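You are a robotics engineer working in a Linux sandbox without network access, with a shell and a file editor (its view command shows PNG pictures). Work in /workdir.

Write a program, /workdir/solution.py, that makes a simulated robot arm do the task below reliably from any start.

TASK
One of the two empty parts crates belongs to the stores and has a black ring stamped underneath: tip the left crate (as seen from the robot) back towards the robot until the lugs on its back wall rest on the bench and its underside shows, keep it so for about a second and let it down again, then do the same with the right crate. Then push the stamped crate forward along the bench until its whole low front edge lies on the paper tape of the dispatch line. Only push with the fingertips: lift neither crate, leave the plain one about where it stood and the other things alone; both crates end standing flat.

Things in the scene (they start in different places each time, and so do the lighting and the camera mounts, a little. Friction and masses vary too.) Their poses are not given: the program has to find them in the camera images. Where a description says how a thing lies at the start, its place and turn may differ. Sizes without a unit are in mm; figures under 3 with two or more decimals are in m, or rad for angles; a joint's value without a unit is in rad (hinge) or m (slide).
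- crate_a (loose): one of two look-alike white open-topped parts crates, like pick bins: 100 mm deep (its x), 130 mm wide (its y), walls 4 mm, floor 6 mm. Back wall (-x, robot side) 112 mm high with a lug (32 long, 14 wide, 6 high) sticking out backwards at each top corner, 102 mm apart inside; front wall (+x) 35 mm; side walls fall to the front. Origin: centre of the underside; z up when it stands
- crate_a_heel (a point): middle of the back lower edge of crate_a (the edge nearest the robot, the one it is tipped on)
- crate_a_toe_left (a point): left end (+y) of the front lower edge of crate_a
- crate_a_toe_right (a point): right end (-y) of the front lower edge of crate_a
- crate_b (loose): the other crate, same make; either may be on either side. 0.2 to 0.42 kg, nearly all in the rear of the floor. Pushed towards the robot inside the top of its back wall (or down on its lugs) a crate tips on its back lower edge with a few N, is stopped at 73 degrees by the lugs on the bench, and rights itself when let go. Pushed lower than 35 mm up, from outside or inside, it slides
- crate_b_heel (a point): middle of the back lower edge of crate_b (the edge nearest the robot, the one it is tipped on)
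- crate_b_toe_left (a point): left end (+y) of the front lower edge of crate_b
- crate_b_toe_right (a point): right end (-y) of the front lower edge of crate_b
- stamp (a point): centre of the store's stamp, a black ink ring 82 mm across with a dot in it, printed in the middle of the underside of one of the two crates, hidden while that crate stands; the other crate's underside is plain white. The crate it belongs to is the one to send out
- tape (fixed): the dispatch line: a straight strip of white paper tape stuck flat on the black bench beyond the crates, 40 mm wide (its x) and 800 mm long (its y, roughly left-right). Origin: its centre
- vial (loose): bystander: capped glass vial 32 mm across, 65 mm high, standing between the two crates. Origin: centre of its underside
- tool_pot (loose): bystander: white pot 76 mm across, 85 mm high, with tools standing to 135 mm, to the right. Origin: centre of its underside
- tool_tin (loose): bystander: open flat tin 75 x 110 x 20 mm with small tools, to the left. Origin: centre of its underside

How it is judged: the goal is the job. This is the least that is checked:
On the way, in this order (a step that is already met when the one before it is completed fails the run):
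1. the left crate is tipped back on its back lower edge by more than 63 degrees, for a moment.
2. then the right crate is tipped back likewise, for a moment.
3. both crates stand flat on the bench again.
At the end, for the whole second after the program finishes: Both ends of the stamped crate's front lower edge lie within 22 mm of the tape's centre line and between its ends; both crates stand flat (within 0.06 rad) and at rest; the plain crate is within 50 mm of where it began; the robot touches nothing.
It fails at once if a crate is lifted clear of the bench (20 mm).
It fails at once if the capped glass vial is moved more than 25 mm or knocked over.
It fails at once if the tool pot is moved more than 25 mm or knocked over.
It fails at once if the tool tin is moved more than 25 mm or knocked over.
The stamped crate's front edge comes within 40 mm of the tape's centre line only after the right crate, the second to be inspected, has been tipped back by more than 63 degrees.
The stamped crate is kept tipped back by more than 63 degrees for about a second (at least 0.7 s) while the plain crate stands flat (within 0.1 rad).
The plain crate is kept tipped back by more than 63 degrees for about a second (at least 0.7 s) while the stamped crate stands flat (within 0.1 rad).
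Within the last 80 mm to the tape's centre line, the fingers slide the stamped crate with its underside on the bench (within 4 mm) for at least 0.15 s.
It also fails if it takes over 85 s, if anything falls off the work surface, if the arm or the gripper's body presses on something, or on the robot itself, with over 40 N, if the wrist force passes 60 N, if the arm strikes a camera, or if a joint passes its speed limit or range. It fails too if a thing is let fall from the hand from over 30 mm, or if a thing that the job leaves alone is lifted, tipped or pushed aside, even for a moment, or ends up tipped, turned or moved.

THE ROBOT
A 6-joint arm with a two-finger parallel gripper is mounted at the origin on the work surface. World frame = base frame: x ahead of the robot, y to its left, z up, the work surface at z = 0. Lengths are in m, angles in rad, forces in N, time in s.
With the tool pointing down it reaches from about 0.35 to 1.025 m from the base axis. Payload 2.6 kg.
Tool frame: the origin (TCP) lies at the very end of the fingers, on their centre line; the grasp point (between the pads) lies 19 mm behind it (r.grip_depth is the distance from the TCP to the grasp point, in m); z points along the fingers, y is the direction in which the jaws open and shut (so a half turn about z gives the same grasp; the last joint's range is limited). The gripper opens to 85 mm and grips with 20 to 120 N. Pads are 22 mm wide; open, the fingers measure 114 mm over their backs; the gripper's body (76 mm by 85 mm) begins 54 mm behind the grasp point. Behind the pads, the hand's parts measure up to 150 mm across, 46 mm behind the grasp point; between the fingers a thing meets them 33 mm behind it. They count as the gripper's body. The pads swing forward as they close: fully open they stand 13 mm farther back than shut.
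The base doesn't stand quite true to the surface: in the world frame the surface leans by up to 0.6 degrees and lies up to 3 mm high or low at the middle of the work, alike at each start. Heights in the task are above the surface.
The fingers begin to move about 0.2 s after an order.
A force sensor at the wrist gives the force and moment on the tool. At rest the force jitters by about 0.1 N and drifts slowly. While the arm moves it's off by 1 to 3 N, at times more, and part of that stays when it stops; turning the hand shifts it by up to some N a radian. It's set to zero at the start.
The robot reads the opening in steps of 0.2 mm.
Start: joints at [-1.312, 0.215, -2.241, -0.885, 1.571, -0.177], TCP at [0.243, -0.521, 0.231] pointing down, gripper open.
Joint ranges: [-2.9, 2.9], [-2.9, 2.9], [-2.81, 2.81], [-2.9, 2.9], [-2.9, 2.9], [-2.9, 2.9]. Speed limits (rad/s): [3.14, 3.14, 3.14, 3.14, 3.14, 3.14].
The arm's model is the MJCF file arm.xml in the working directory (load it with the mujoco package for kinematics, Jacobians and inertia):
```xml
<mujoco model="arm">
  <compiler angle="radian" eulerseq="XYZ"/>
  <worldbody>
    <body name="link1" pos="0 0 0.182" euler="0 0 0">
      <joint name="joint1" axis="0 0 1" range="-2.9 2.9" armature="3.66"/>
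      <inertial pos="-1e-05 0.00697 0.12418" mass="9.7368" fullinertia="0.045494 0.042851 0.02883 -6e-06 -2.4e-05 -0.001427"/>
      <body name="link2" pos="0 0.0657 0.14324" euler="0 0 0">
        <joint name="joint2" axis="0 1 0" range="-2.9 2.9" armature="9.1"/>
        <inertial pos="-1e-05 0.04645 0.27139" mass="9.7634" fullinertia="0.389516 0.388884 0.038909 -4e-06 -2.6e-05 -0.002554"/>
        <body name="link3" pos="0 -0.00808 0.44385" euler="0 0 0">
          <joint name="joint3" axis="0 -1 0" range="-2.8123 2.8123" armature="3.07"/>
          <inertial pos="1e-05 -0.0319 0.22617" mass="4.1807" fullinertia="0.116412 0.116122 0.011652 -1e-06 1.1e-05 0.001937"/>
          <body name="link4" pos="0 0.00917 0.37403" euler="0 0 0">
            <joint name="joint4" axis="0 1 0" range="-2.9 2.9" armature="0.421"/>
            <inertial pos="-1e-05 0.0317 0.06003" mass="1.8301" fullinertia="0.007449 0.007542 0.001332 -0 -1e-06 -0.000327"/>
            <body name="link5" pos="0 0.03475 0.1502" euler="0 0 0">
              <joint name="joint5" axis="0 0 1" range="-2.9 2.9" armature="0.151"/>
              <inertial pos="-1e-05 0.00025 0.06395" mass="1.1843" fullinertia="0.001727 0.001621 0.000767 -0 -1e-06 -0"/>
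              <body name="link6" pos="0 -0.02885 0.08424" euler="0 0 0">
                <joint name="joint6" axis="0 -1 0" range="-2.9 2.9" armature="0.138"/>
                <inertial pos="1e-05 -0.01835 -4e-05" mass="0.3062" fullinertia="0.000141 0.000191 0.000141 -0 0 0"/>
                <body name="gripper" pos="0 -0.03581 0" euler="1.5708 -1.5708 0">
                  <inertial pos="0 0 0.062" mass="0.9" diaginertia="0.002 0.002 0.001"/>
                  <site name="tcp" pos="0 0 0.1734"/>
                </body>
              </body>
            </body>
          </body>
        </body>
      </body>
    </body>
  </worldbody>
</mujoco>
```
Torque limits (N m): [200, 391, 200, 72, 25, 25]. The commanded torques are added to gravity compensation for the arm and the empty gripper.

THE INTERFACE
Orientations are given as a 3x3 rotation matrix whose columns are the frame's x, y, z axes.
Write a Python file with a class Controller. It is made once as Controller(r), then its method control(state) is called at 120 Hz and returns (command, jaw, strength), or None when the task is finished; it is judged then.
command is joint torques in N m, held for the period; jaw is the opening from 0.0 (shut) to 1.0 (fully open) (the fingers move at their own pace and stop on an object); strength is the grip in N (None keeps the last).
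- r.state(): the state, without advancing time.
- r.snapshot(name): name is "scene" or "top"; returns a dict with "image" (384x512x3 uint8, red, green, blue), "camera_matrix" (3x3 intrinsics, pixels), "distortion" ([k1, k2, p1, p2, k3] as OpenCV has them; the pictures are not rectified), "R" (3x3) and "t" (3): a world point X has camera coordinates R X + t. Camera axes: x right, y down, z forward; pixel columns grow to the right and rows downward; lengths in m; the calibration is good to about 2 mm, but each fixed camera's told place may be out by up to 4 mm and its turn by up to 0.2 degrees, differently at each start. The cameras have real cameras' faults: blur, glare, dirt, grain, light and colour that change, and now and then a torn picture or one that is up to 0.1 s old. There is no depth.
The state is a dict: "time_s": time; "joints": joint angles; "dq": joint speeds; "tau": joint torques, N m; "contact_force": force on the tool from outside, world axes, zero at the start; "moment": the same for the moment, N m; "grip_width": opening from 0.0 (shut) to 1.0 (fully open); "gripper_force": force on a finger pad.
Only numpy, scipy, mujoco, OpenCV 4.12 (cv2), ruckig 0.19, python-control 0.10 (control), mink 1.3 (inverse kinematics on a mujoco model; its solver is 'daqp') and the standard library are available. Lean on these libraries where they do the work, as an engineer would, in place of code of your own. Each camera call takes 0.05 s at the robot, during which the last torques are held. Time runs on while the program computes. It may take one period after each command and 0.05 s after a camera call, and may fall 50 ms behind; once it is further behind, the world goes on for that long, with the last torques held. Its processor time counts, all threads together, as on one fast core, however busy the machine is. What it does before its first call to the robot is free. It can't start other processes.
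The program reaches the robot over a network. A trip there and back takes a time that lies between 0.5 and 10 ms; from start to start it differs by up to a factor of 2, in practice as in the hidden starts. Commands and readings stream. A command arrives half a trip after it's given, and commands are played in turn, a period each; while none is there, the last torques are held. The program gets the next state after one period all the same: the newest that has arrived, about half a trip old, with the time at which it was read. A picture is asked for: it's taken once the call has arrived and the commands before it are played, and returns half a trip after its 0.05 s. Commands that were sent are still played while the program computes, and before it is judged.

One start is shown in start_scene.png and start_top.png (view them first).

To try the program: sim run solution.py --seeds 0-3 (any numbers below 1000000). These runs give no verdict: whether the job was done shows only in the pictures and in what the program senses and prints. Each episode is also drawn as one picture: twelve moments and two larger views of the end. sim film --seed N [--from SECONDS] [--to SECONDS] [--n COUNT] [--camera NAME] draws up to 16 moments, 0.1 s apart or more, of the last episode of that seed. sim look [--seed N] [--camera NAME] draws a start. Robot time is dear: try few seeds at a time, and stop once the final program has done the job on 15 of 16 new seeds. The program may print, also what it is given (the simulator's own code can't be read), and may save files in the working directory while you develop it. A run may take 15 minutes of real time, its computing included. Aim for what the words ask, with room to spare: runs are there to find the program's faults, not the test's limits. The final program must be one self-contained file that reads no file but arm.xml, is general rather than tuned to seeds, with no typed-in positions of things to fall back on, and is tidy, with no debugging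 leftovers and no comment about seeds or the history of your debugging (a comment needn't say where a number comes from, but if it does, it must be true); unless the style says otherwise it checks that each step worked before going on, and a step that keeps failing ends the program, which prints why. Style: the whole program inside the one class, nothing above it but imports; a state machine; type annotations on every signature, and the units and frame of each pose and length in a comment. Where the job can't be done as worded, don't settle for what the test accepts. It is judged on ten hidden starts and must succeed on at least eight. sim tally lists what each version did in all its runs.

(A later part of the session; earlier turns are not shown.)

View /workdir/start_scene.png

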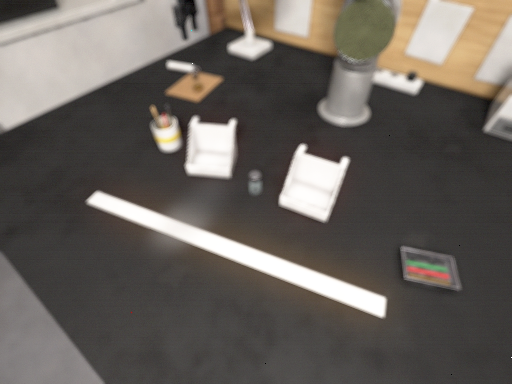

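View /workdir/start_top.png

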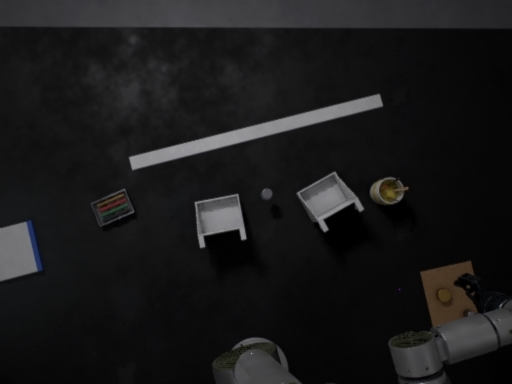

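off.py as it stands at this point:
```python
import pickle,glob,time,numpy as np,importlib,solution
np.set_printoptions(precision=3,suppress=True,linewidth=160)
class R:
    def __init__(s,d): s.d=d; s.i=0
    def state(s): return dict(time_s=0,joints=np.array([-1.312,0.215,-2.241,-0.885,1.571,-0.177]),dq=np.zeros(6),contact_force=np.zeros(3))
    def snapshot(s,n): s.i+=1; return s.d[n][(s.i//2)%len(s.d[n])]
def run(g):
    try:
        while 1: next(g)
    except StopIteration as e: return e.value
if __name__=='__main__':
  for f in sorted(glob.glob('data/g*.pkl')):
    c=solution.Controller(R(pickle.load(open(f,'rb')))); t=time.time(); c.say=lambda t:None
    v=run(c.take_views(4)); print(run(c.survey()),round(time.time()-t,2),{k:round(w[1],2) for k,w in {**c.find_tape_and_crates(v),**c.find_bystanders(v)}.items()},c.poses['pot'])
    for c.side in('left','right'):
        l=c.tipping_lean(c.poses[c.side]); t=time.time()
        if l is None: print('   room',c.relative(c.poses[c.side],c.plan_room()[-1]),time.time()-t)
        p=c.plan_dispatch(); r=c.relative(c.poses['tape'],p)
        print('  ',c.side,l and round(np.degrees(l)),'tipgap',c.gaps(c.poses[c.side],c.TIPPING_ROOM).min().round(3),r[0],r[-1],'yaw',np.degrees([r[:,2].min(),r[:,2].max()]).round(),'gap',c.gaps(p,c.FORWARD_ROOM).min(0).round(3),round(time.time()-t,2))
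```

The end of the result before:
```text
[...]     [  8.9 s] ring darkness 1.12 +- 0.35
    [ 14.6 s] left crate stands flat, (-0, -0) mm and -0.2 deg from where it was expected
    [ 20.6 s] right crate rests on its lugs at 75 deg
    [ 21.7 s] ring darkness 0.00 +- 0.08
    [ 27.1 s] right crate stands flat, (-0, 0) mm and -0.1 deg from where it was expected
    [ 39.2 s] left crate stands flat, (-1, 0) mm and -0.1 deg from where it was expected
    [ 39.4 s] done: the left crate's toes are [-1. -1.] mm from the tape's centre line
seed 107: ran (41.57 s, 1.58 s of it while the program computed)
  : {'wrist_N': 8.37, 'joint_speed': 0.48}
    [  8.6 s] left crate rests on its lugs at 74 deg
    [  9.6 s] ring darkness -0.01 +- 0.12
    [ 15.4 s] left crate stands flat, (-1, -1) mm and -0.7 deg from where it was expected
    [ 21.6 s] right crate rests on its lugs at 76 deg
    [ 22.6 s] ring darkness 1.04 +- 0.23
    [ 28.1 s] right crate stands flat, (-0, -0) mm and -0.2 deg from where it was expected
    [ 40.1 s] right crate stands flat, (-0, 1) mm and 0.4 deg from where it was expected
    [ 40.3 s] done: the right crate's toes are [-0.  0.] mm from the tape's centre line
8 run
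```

```bash
cd /workdir; sim run solution.py --seeds 108-115 > f2.out 2>&1; grep -v "printed\|found\|drawn" f2.out | sed 's/peaks (.*limit)//'; grep -A3 "seed 102: ran" f1.out | tail -1; grep drawn f1.out f2.out | head -3; sim film --seed 102 --from 3 --to 58 --n 16
```

```text
seed 108: ran (51.03 s, 1.61 s of it while the program computed)
  : {'wrist_N': 8.92, 'joint_speed': 0.48}
    [  8.0 s] left crate rests on its lugs at 73 deg
    [  9.0 s] ring darkness 0.12 +- 0.35
    [ 14.8 s] left crate stands flat, (-0, -0) mm and -0.5 deg from where it was expected
    [ 20.9 s] right crate rests on its lugs at 74 deg
    [ 21.9 s] ring darkness 1.08 +- 0.11
    [ 27.3 s] right crate stands flat, (-1, 0) mm and 0.3 deg from where it was expected
    [ 36.8 s] right crate stands flat, (-3, -3) mm and 0.3 deg from where it was expected
    [ 49.5 s] right crate stands flat, (-5, -0) mm and 1.1 deg from where it was expected
    [ 49.7 s] done: the right crate's toes are [-6. -4.] mm from the tape's centre line
seed 109: ran (40.74 s, 1.24 s of it while the program computed)
  : {'wrist_N': 11.19, 'joint_speed': 0.48}
    [  8.1 s] left crate rests on its lugs at 73 deg
    [  9.1 s] ring darkness 1.62 +- 0.61
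    [ 14.9 s] left crate stands flat, (-1, 0) mm and -0.0 deg from where it was expected
    [ 20.8 s] right crate rests on its lugs at 74 deg
    [ 21.8 s] ring darkness 0.20 +- 0.40
    [ 27.2 s] right crate stands flat, (-0, -0) mm and -0.4 deg from where it was expected
    [ 39.3 s] left crate stands flat, (-3, -0) mm and 0.3 deg from where it was expected
    [ 39.4 s] done: the left crate's toes are [-4. -3.] mm from the tape's centre line
seed 110: ran (37.85 s, 1.46 s of it while the program computed)
  : {'wrist_N': 10.46, 'joint_speed': 0.48}
    [  8.2 s] left crate rests on its lugs at 74 deg
    [  9.2 s] ring darkness 0.84 +- 0.31
    [ 15.0 s] left crate stands flat, (-1, -0) mm and -0.3 deg from where it was expected
    [ 21.0 s] right crate rests on its lugs at 75 deg
    [ 22.1 s] ring darkness 0.04 +- 0.13
    [ 27.5 s] right crate stands flat, (-1, 0) mm and 0.6 deg from where it was expected
    [ 36.4 s] left crate stands flat, (-4, 1) mm and 0.1 deg from where it was expected
    [ 36.5 s] done: the left crate's toes are [-3. -2.] mm from the tape's centre line
seed 111: ran (76.53 s, 1.29 s of it while the program computed)
  : {'wrist_N': 9.94, 'joint_speed': 0.48}
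    [  7.9 s] left crate rests on its lugs at 73 deg
    [  8.9 s] ring darkness 0.03 +- 1.37
    [ 14.8 s] left crate stands flat, (-0, -0) mm and -0.4 deg from where it was expected
    [ 24.3 s] right crate stands flat, (-1, 1) mm and -0.1 deg from where it was expected
    [ 30.2 s] right crate rests on its lugs at 75 deg
    [ 31.2 s] ring darkness 1.05 +- 3.14
    [ 36.6 s] right crate stands flat, (-0, -0) mm and -0.3 deg from where it was expected
    [ 36.8 s] the pictures do not tell the crates apart; looking again
    [ 42.8 s] left crate rests on its lugs at 73 deg
    [ 43.9 s] ring darkness 1.24 +- 0.61
    [ 49.7 s] left crate stands flat, (-1, -0) mm and -0.4 deg from where it was expected
    [ 49.9 s] the pictures do not tell the crates apart; looking again
    [ 55.6 s] right crate rests on its lugs at 75 deg
    [ 56.6 s] ring darkness 0.70 +- 3.74
    [ 62.0 s] right crate stands flat, (-0, -0) mm and -0.1 deg from where it was expected
    [ 62.1 s] the pictures do not tell the crates apart; looking again
    [ 68.2 s] left crate rests on its lugs at 73 deg
    [ 69.2 s] ring darkness 1.31 +- 0.49
    [ 75.1 s] left crate stands flat, (-1, -0) mm and -0.5 deg from where it was expected
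    [ 75.2 s] stopped: no time left for 'dispatch' on the left crate
seed 112: ran (39.61 s, 0.84 s of it while the program computed)
  : {'wrist_N': 10.01, 'joint_speed': 0.48}
    [  8.0 s] left crate rests on its lugs at 74 deg
    [  9.0 s] ring darkness 1.02 +- 0.16
    [ 14.9 s] left crate stands flat, (-0, -0) mm and -0.1 deg from where it was expected
    [ 21.0 s] right crate rests on its lugs at 76 deg
    [ 22.1 s] ring darkness -0.02 +- 0.02
    [ 27.6 s] right crate stands flat, (-0, 0) mm and 0.2 deg from where it was expected
    [ 38.2 s] left crate stands flat, (1, 1) mm and -0.4 deg from where it was expected
    [ 38.3 s] done: the left crate's toes are [1. 0.] mm from the tape's centre line
seed 113: ran (37.95 s, 0.99 s of it while the program computed)
  : {'wrist_N': 9.6, 'joint_speed': 0.48}
    [  8.1 s] left crate rests on its lugs at 74 deg
    [  9.1 s] ring darkness -0.01 +- 0.09
    [ 14.9 s] left crate stands flat, (0, 0) mm and -0.0 deg from where it was expected
    [ 21.0 s] right crate rests on its lugs at 75 deg
    [ 22.0 s] ring darkness 1.20 +- 0.25
    [ 27.5 s] right crate stands flat, (-0, -0) mm and -0.1 deg from where it was expected
    [ 36.5 s] right crate stands flat, (-1, 0) mm and 0.5 deg from where it was expected
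    [ 36.6 s] done: the right crate's toes are [-2. -0.] mm from the tape's centre line
seed 114: ran (37.74 s, 0.95 s of it while the program computed)
  : {'wrist_N': 10.08, 'joint_speed': 0.48}
    [  7.9 s] left crate rests on its lugs at 74 deg
    [  8.9 s] ring darkness 1.04 +- 0.13
    [ 14.7 s] left crate stands flat, (-0, -0) mm and 0.0 deg from where it was expected
    [ 20.6 s] right crate rests on its lugs at 75 deg
    [ 21.7 s] ring darkness -0.07 +- 0.09
    [ 27.1 s] right crate stands flat, (-0, 0) mm and -0.0 deg from where it was expected
    [ 36.3 s] left crate stands flat, (-1, 0) mm and 0.3 deg from where it was expected
    [ 36.4 s] done: the left crate's toes are [-1. -1.] mm from the tape's centre line
seed 115: ran (42.88 s, 1.06 s of it while the program computed)
  : {'wrist_N': 11.07, 'joint_speed': 0.48}
    [  8.0 s] left crate rests on its lugs at 74 deg
    [  9.1 s] ring darkness 0.02 +- 0.03
    [ 14.8 s] left crate stands flat, (-3, -0) mm and -0.1 deg from where it was expected
    [ 20.7 s] right crate rests on its lugs at 75 deg
    [ 21.7 s] ring darkness 0.98 +- 0.10
    [ 27.1 s] right crate stands flat, (-2, 1) mm and 0.1 deg from where it was expected
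    [ 41.4 s] right crate stands flat, (-0, -2) mm and 0.6 deg from where it was expected
    [ 41.6 s] done: the right crate's toes are [-1.  0.] mm from the tape's centre line
8 run
    [  1.4 s] found tape [0.702 0.006 0.215], right [ 0.542 -0.181  0.789], left [0.65  0.122 0.302], vial [0.531 0.015 0.   ], pot [ 0.549 -0.444  0.   ], tin [ 0.516  0.405 -0.35 ]
f1.out:seed 100 drawn, picture: /workdir/pics/film_36_100.png
f1.out:seed 101 drawn, picture: /workdir/pics/film_36_101.png
f1.out:seed 102 drawn, picture: /workdir/pics/film_36_102.png
picture: /workdir/pics/part_3_102.png
```

```bash
cd /workdir; cat > ver.py <<'E'
import re,subprocess,cv2,numpy as np
txt=open('f1.out').read()+open('f2.out').read()
for blk in re.split(r'(?=seed \d+: ran)',txt)[1:]:
    s=re.match(r'seed (\d+)',blk)[1]
    ts=[float(re.search(r'\[ *([\d.]+) s\] %s crate rests'%k,blk)[1])+.5 for k in('left','right')]
    o=subprocess.run(f'sim film --seed {s} --from {ts[0]} --to {ts[1]} --n 2'.split(),capture_output=True,text=True).stdout
    print(s,o.split()[-1],re.search(r'seed %s drawn, picture: (\S+)'%s,txt)[1],(re.search(r'done: the (\w+)',blk) or [0,'none'])[1],flush=True)
E
python ver.py > ver.out; cat ver.out; python - <<'E'
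import cv2,numpy as np
rows=[l.split() for l in open('/workdir/ver.out')]; T=[];E=[]
for s,a,b,side in rows:
    A=cv2.imread(a); B=cv2.imread(b); h,w=A.shape[:2]; k=w/1200
    c=lambda x0:A[int(90*k):int(300*k),int((x0+150)*k):int((x0+500)*k)]
    t=cv2.resize(np.hstack([c(0)[:,int(100*k):],c(600)[:,:int(250*k)]]),(650,273)); t=(255*(t/255)**.7).astype('uint8'); cv2.putText(t,f'{s} sent {side}',(3,18),0,.6,(0,255,255),2); T.append(t)
    e=B[675+80:675+330,80:560].copy(); cv2.putText(e,f'{s} sent {side}',(3,18),0,.6,(0,255,255),2); E.append(e)
T+=[T[0]*0]*2
cv2.imwrite('/workdir/z.png',np.vstack([np.hstack(T[i:i+3]) for i in range(0,18,3)])); cv2.imwrite('/workdir/z2.png',np.vstack([np.hstack(E[i:i+4]) for i in range(0,16,4)]))
E
```

View /workdir/z.png

View /workdir/z2.png

View /workdir/pics/part_3_102.png

```text
100 /workdir/pics/part_4_100.png /workdir/pics/film_36_100.png left
101 /workdir/pics/part_5_101.png /workdir/pics/film_36_101.png right
102 /workdir/pics/part_6_102.png /workdir/pics/film_36_102.png right
103 /workdir/pics/part_7_103.png /workdir/pics/film_36_103.png left
104 /workdir/pics/part_8_104.png /workdir/pics/film_36_104.png left
105 /workdir/pics/part_9_105.png /workdir/pics/film_36_105.png right
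106 /workdir/pics/part_10_106.png /workdir/pics/film_36_106.png left
107 /workdir/pics/part_11_107.png /workdir/pics/film_36_107.png right
108 /workdir/pics/part_12_108.png /workdir/pics/film_44_108.png right
109 /workdir/pics/part_13_109.png /workdir/pics/film_44_109.png left
110 /workdir/pics/part_14_110.png /workdir/pics/film_44_110.png left
111 /workdir/pics/part_15_111.png /workdir/pics/film_44_111.png none
112 /workdir/pics/part_16_112.png /workdir/pics/film_44_112.png left
113 /workdir/pics/part_17_113.png /workdir/pics/film_44_113.png right
114 /workdir/pics/part_18_114.png /workdir/pics/film_44_114.png left
115 /workdir/pics/part_19_115.png /workdir/pics/film_44_115.png right
```

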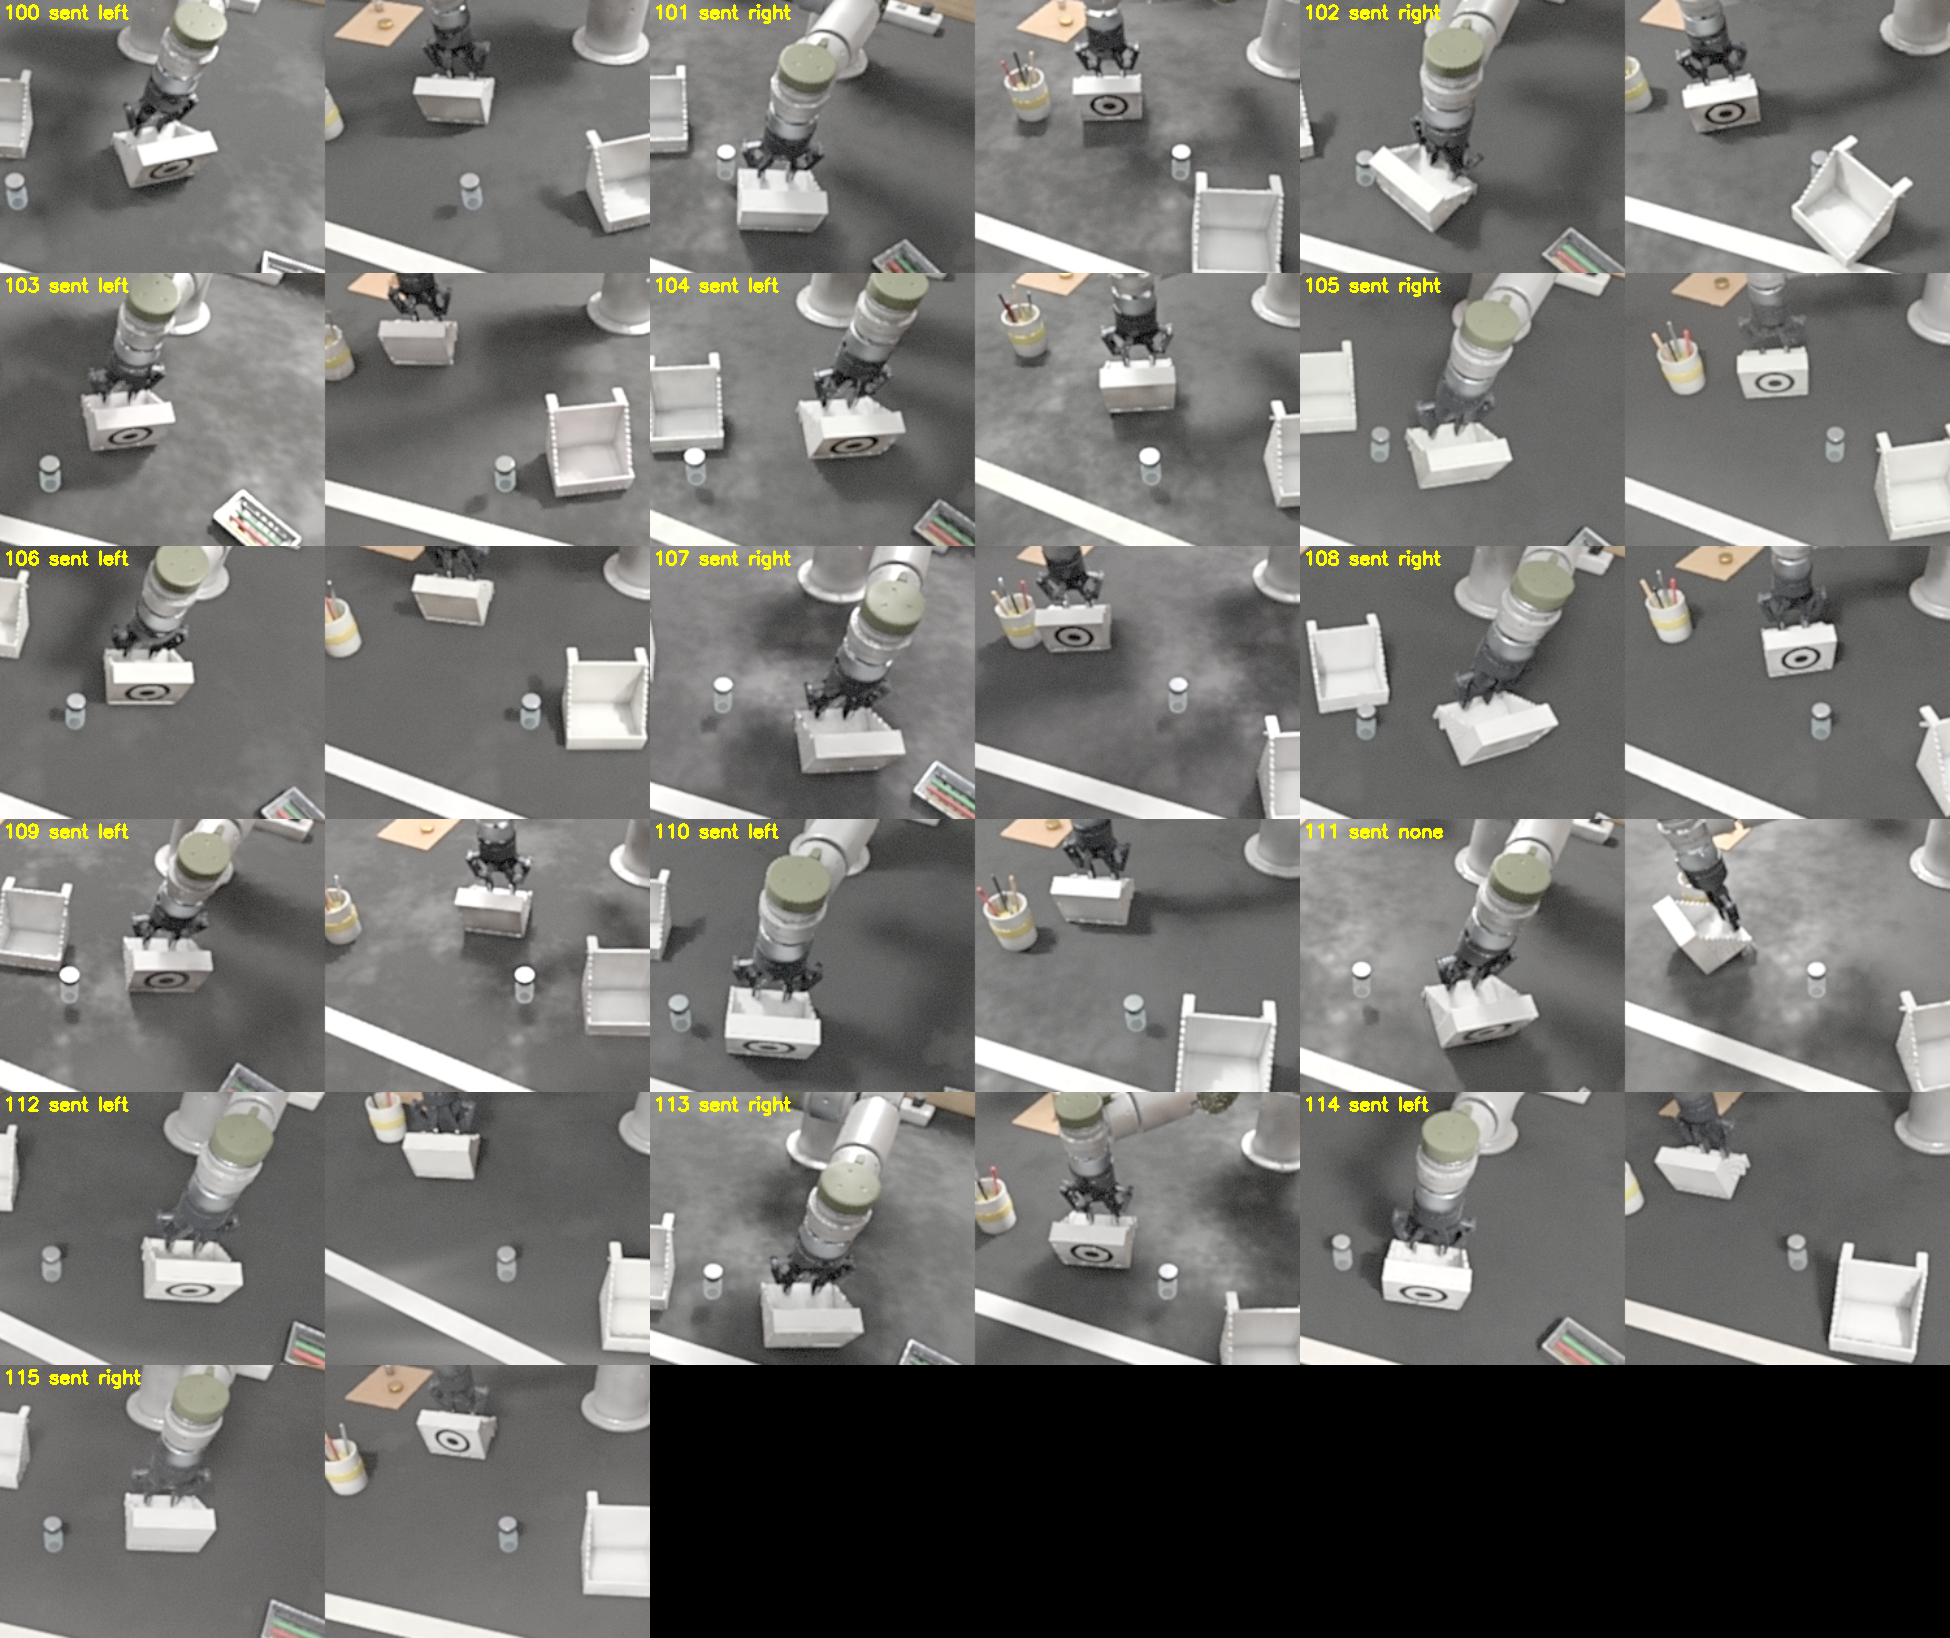

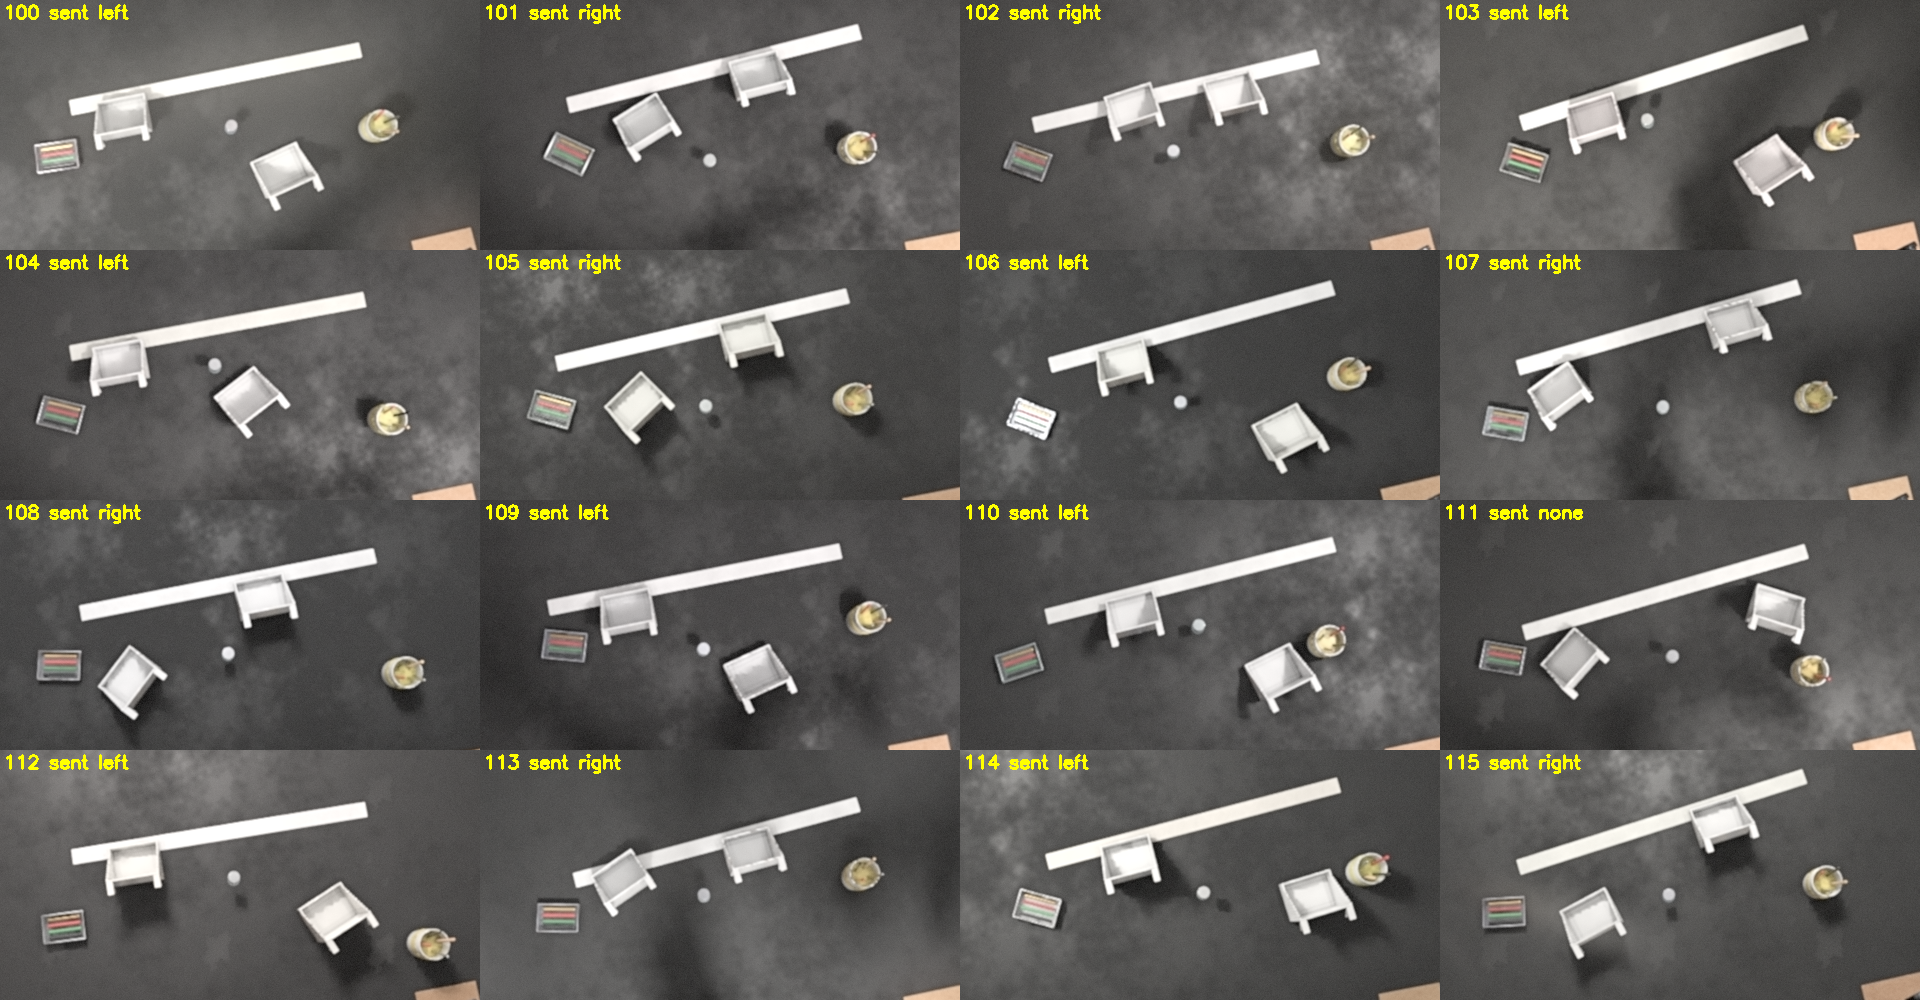

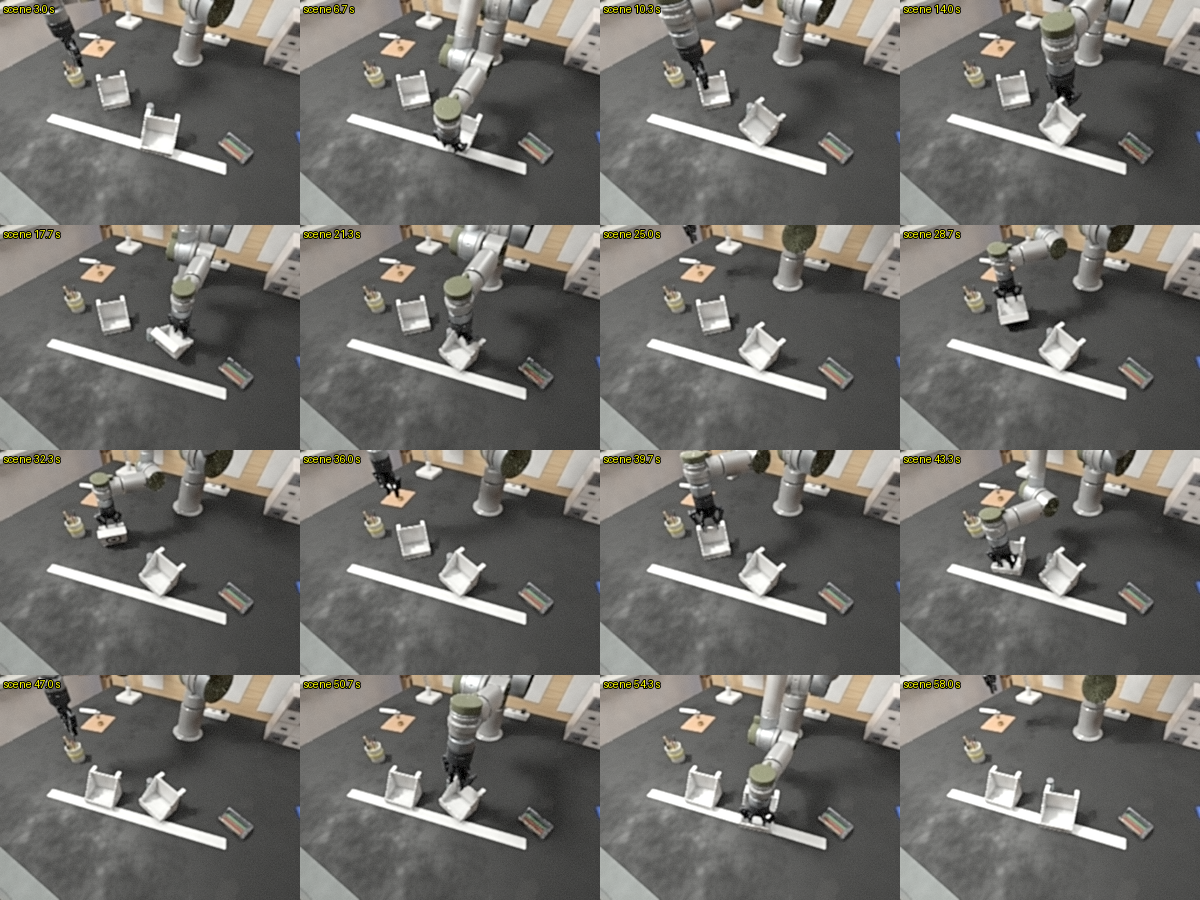

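```bash
cd /workdir; python - <<'E'
import re,subprocess,cv2,numpy as np
txt=open('f1.out').read()+open('f2.out').read(); T=[]
for s,t in re.findall(r'seed (\d+): ran \(([\d.]+)',txt):
    o=subprocess.run(f'sim film --seed {s} --from 0 --to {float(t)-.1} --n 2 --camera top'.split(),capture_output=True,text=True).stdout
    A=cv2.imread(o.split()[-1],0); a,b=A[80:330,80:560],A[80:330,680:1160]
    im=np.dstack([b,b,a]); cv2.putText(im,s,(3,18),0,.6,(0,255,255),2); T.append(im)
cv2.imwrite('z.png',np.vstack([np.hstack(T[i:i+4]) for i in range(0,16,4)]))
E
sim film --seed 115 --from 32 --to 39 --n 6; md5sum solution.py; sim tally | tail -8
```

View /workdir/z.png

View /workdir/pics/part_36_115.png

```text
picture: /workdir/pics/part_36_115.png
e6b56f14350e74c0284056b3d6cf3e2b  solution.py
version 1, grab.py: 12 runs, on seeds 0-11; peak wrist force 1 N, highest fall 0 mm, largest shift of a thing to be left alone 0 mm
version 2, dev.py: 1 runs, on seeds 0; peak wrist force 17 N, highest fall 0 mm, largest shift of a thing to be left alone 1 mm
version 3, dev.py: 2 runs, on seeds 1,3; peak wrist force 10 N, highest fall 0 mm, largest shift of a thing to be left alone 1 mm
version 4, dev.py: 4 runs, on seeds 3-4,7,11; peak wrist force 14 N, highest fall 0 mm, largest shift of a thing to be left alone 2 mm
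version 5, dev.py: 6 runs, on seeds 20-25; peak wrist force 10 N, highest fall 0 mm, largest shift of a thing to be left alone 1 mm
version 6, dev.py: 2 runs, on seeds 10,20; peak wrist force 10 N, highest fall 0 mm, largest shift of a thing to be left alone 0 mm
version 7, dev_swap.py: 1 runs, on seeds 3; peak wrist force 8 N, highest fall 0 mm, largest shift of a thing to be left alone 29 mm
version 8, solution.py as it stands: 16 runs, on seeds 100-115; peak wrist force 12 N, highest fall 0 mm, largest shift of a thing to be left alone 69 mm
```

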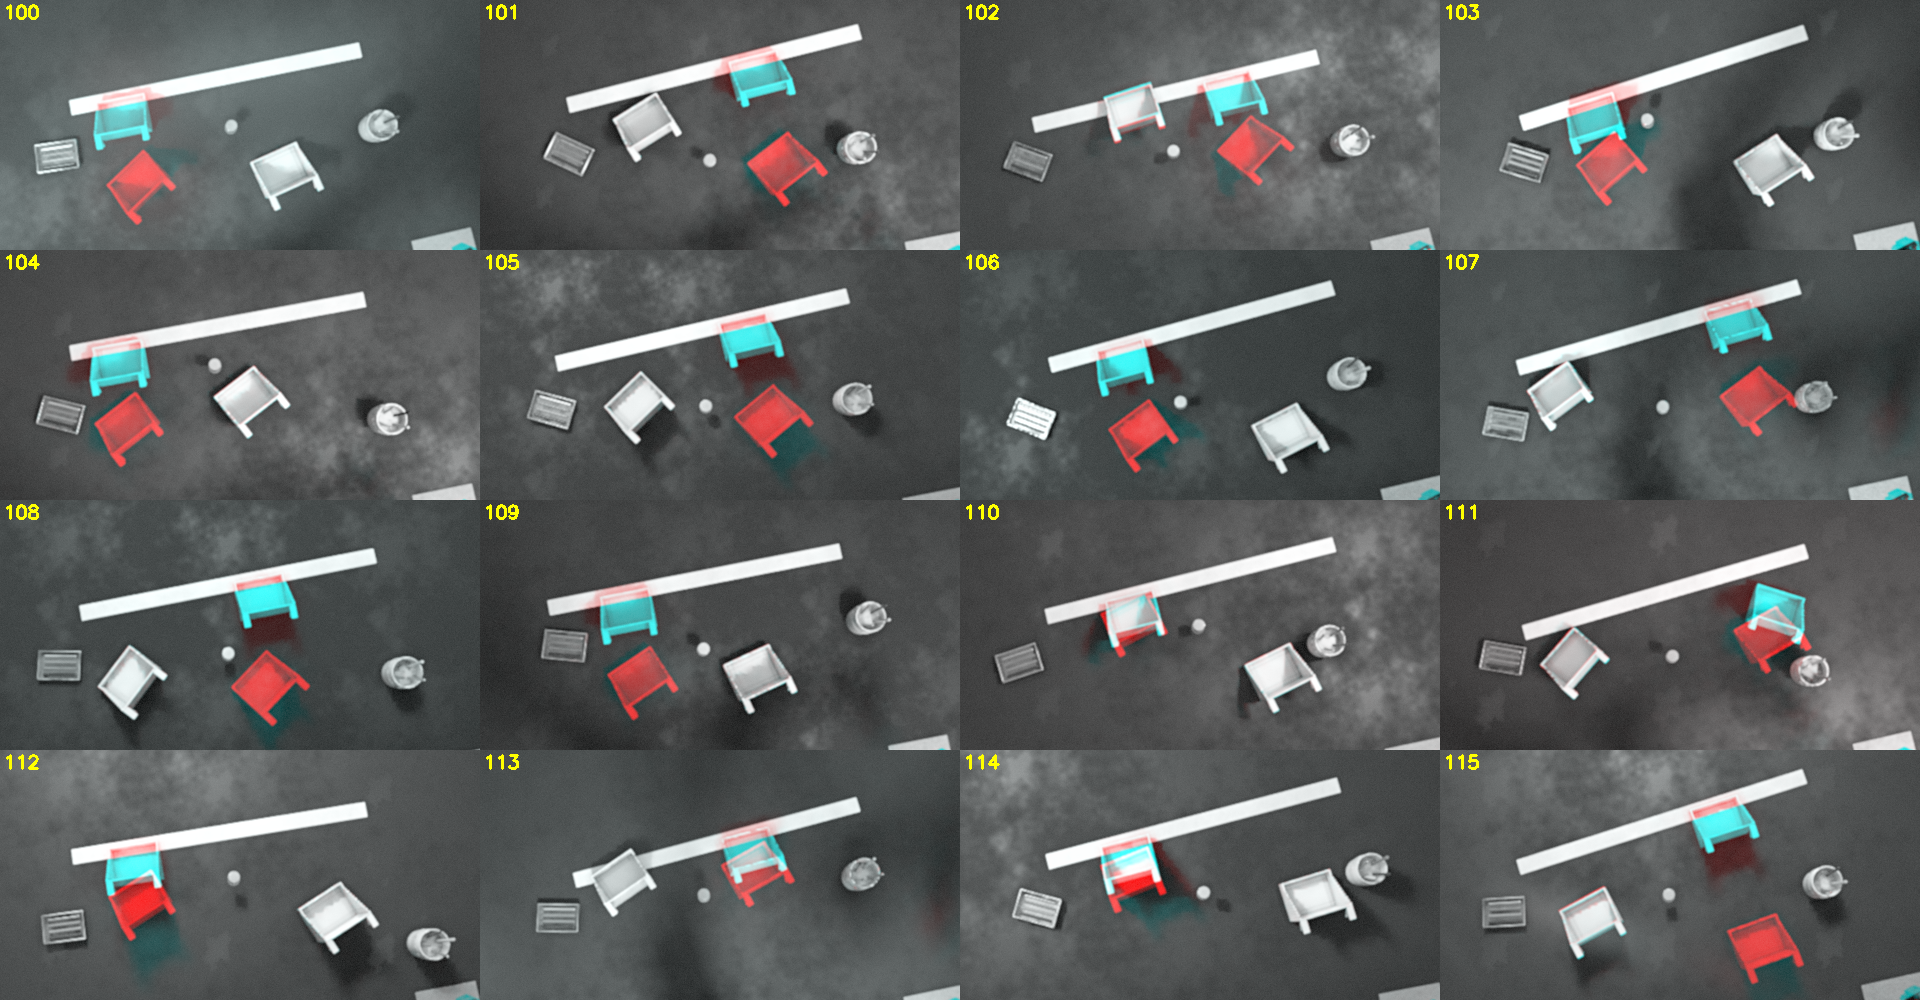

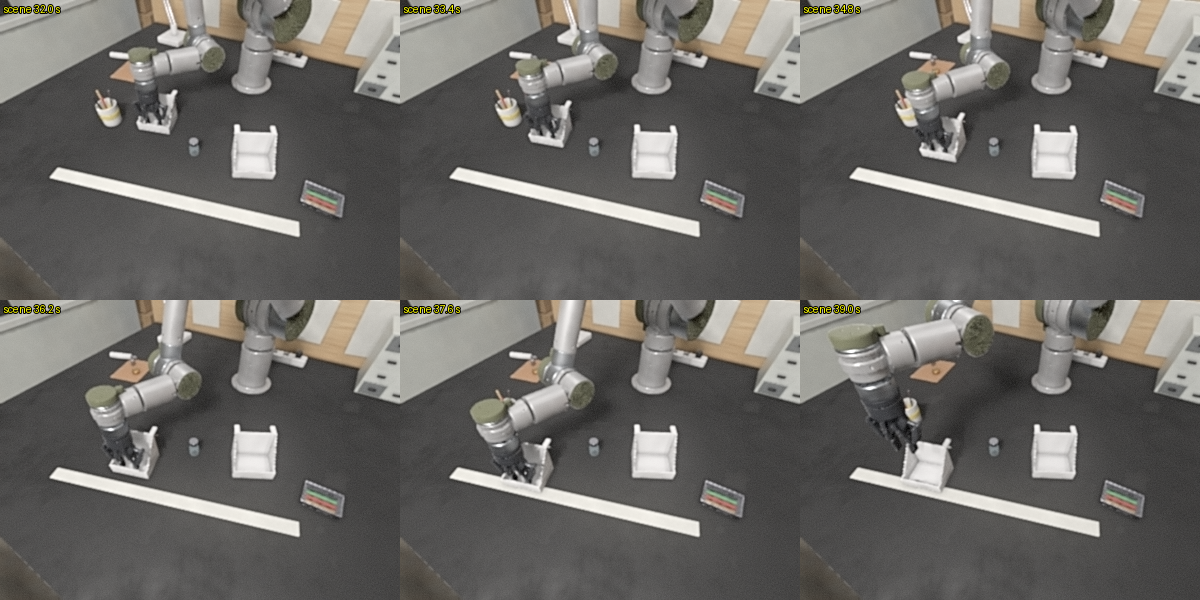

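```bash
cd /workdir; python - <<'E'
import re,numpy as np,solution
from off import R
txt=open('f1.out').read()+open('f2.out').read()
for blk in re.split(r'(?=seed \d+: ran)',txt)[1:]:
    c=solution.Controller(R(None)); c.poses={n:np.array(v.split(),float) for n,v in re.findall(r'(\w+) \[([-\d. e]+)\]',re.search('found.*',blk)[0])}; c.first_poses=dict(c.poses)
    sent=(re.search(r'done: the (\w+)',blk) or [0,'left'])[1]
    toes=c.place(c.relative(c.poses['tape'],c.poses[sent]),c.TOES)[:,0]*1e3; o=''
    for c.side in('left','right'):
        if c.tipping_lean(c.poses[c.side]) is None:
            d=c.plan_room()[-1]-c.poses[c.side]; o+=f' nudge {c.side} {np.hypot(*d[:2])*1e3:.0f} mm {np.degrees(d[2]):.0f} deg'
    print(blk[5:8],'stamped',sent,'start toes',toes.round(),o)
E
mkdir -p dev && mv e[0-9].py ed.py an.py cons.py dev.py dev_swap.py devtail.py fin.py fr.py grab.py mc.py mont.py moved.py off.py plot.py rect.py relook.py st*.py ver.py vis.py zoom.py *.out left.txt m_*.png z*.png data dev/; rm -rf __pycache__; ls; md5sum solution.py
```

```text
100 stamped left start toes [-224. -153.] 
101 stamped right start toes [-266. -214.] 
102 stamped right start toes [-190. -119.]  nudge left 55 mm -32 deg
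103 stamped left start toes [-153. -101.] 
104 stamped left start toes [-199. -137.] 
105 stamped right start toes [-247. -190.] 
106 stamped left start toes [-212. -165.] 
107 stamped right start toes [-229. -182.] 
108 stamped right start toes [-270. -194.] 
109 stamped left start toes [-206. -156.] 
110 stamped left start toes [-32.  -4.] 
111 stamped left start toes [-99. -27.]  nudge right 77 mm -46 deg
112 stamped left start toes [-126.  -74.] 
113 stamped right start toes [-68. -36.] 
114 stamped left start toes [-51. -35.] 
115 stamped right start toes [-328. -324.] 
arm.xml
dev
pics
solution.py
start_scene.png
start_top.png
e6b56f14350e74c0284056b3d6cf3e2b  solution.py
```

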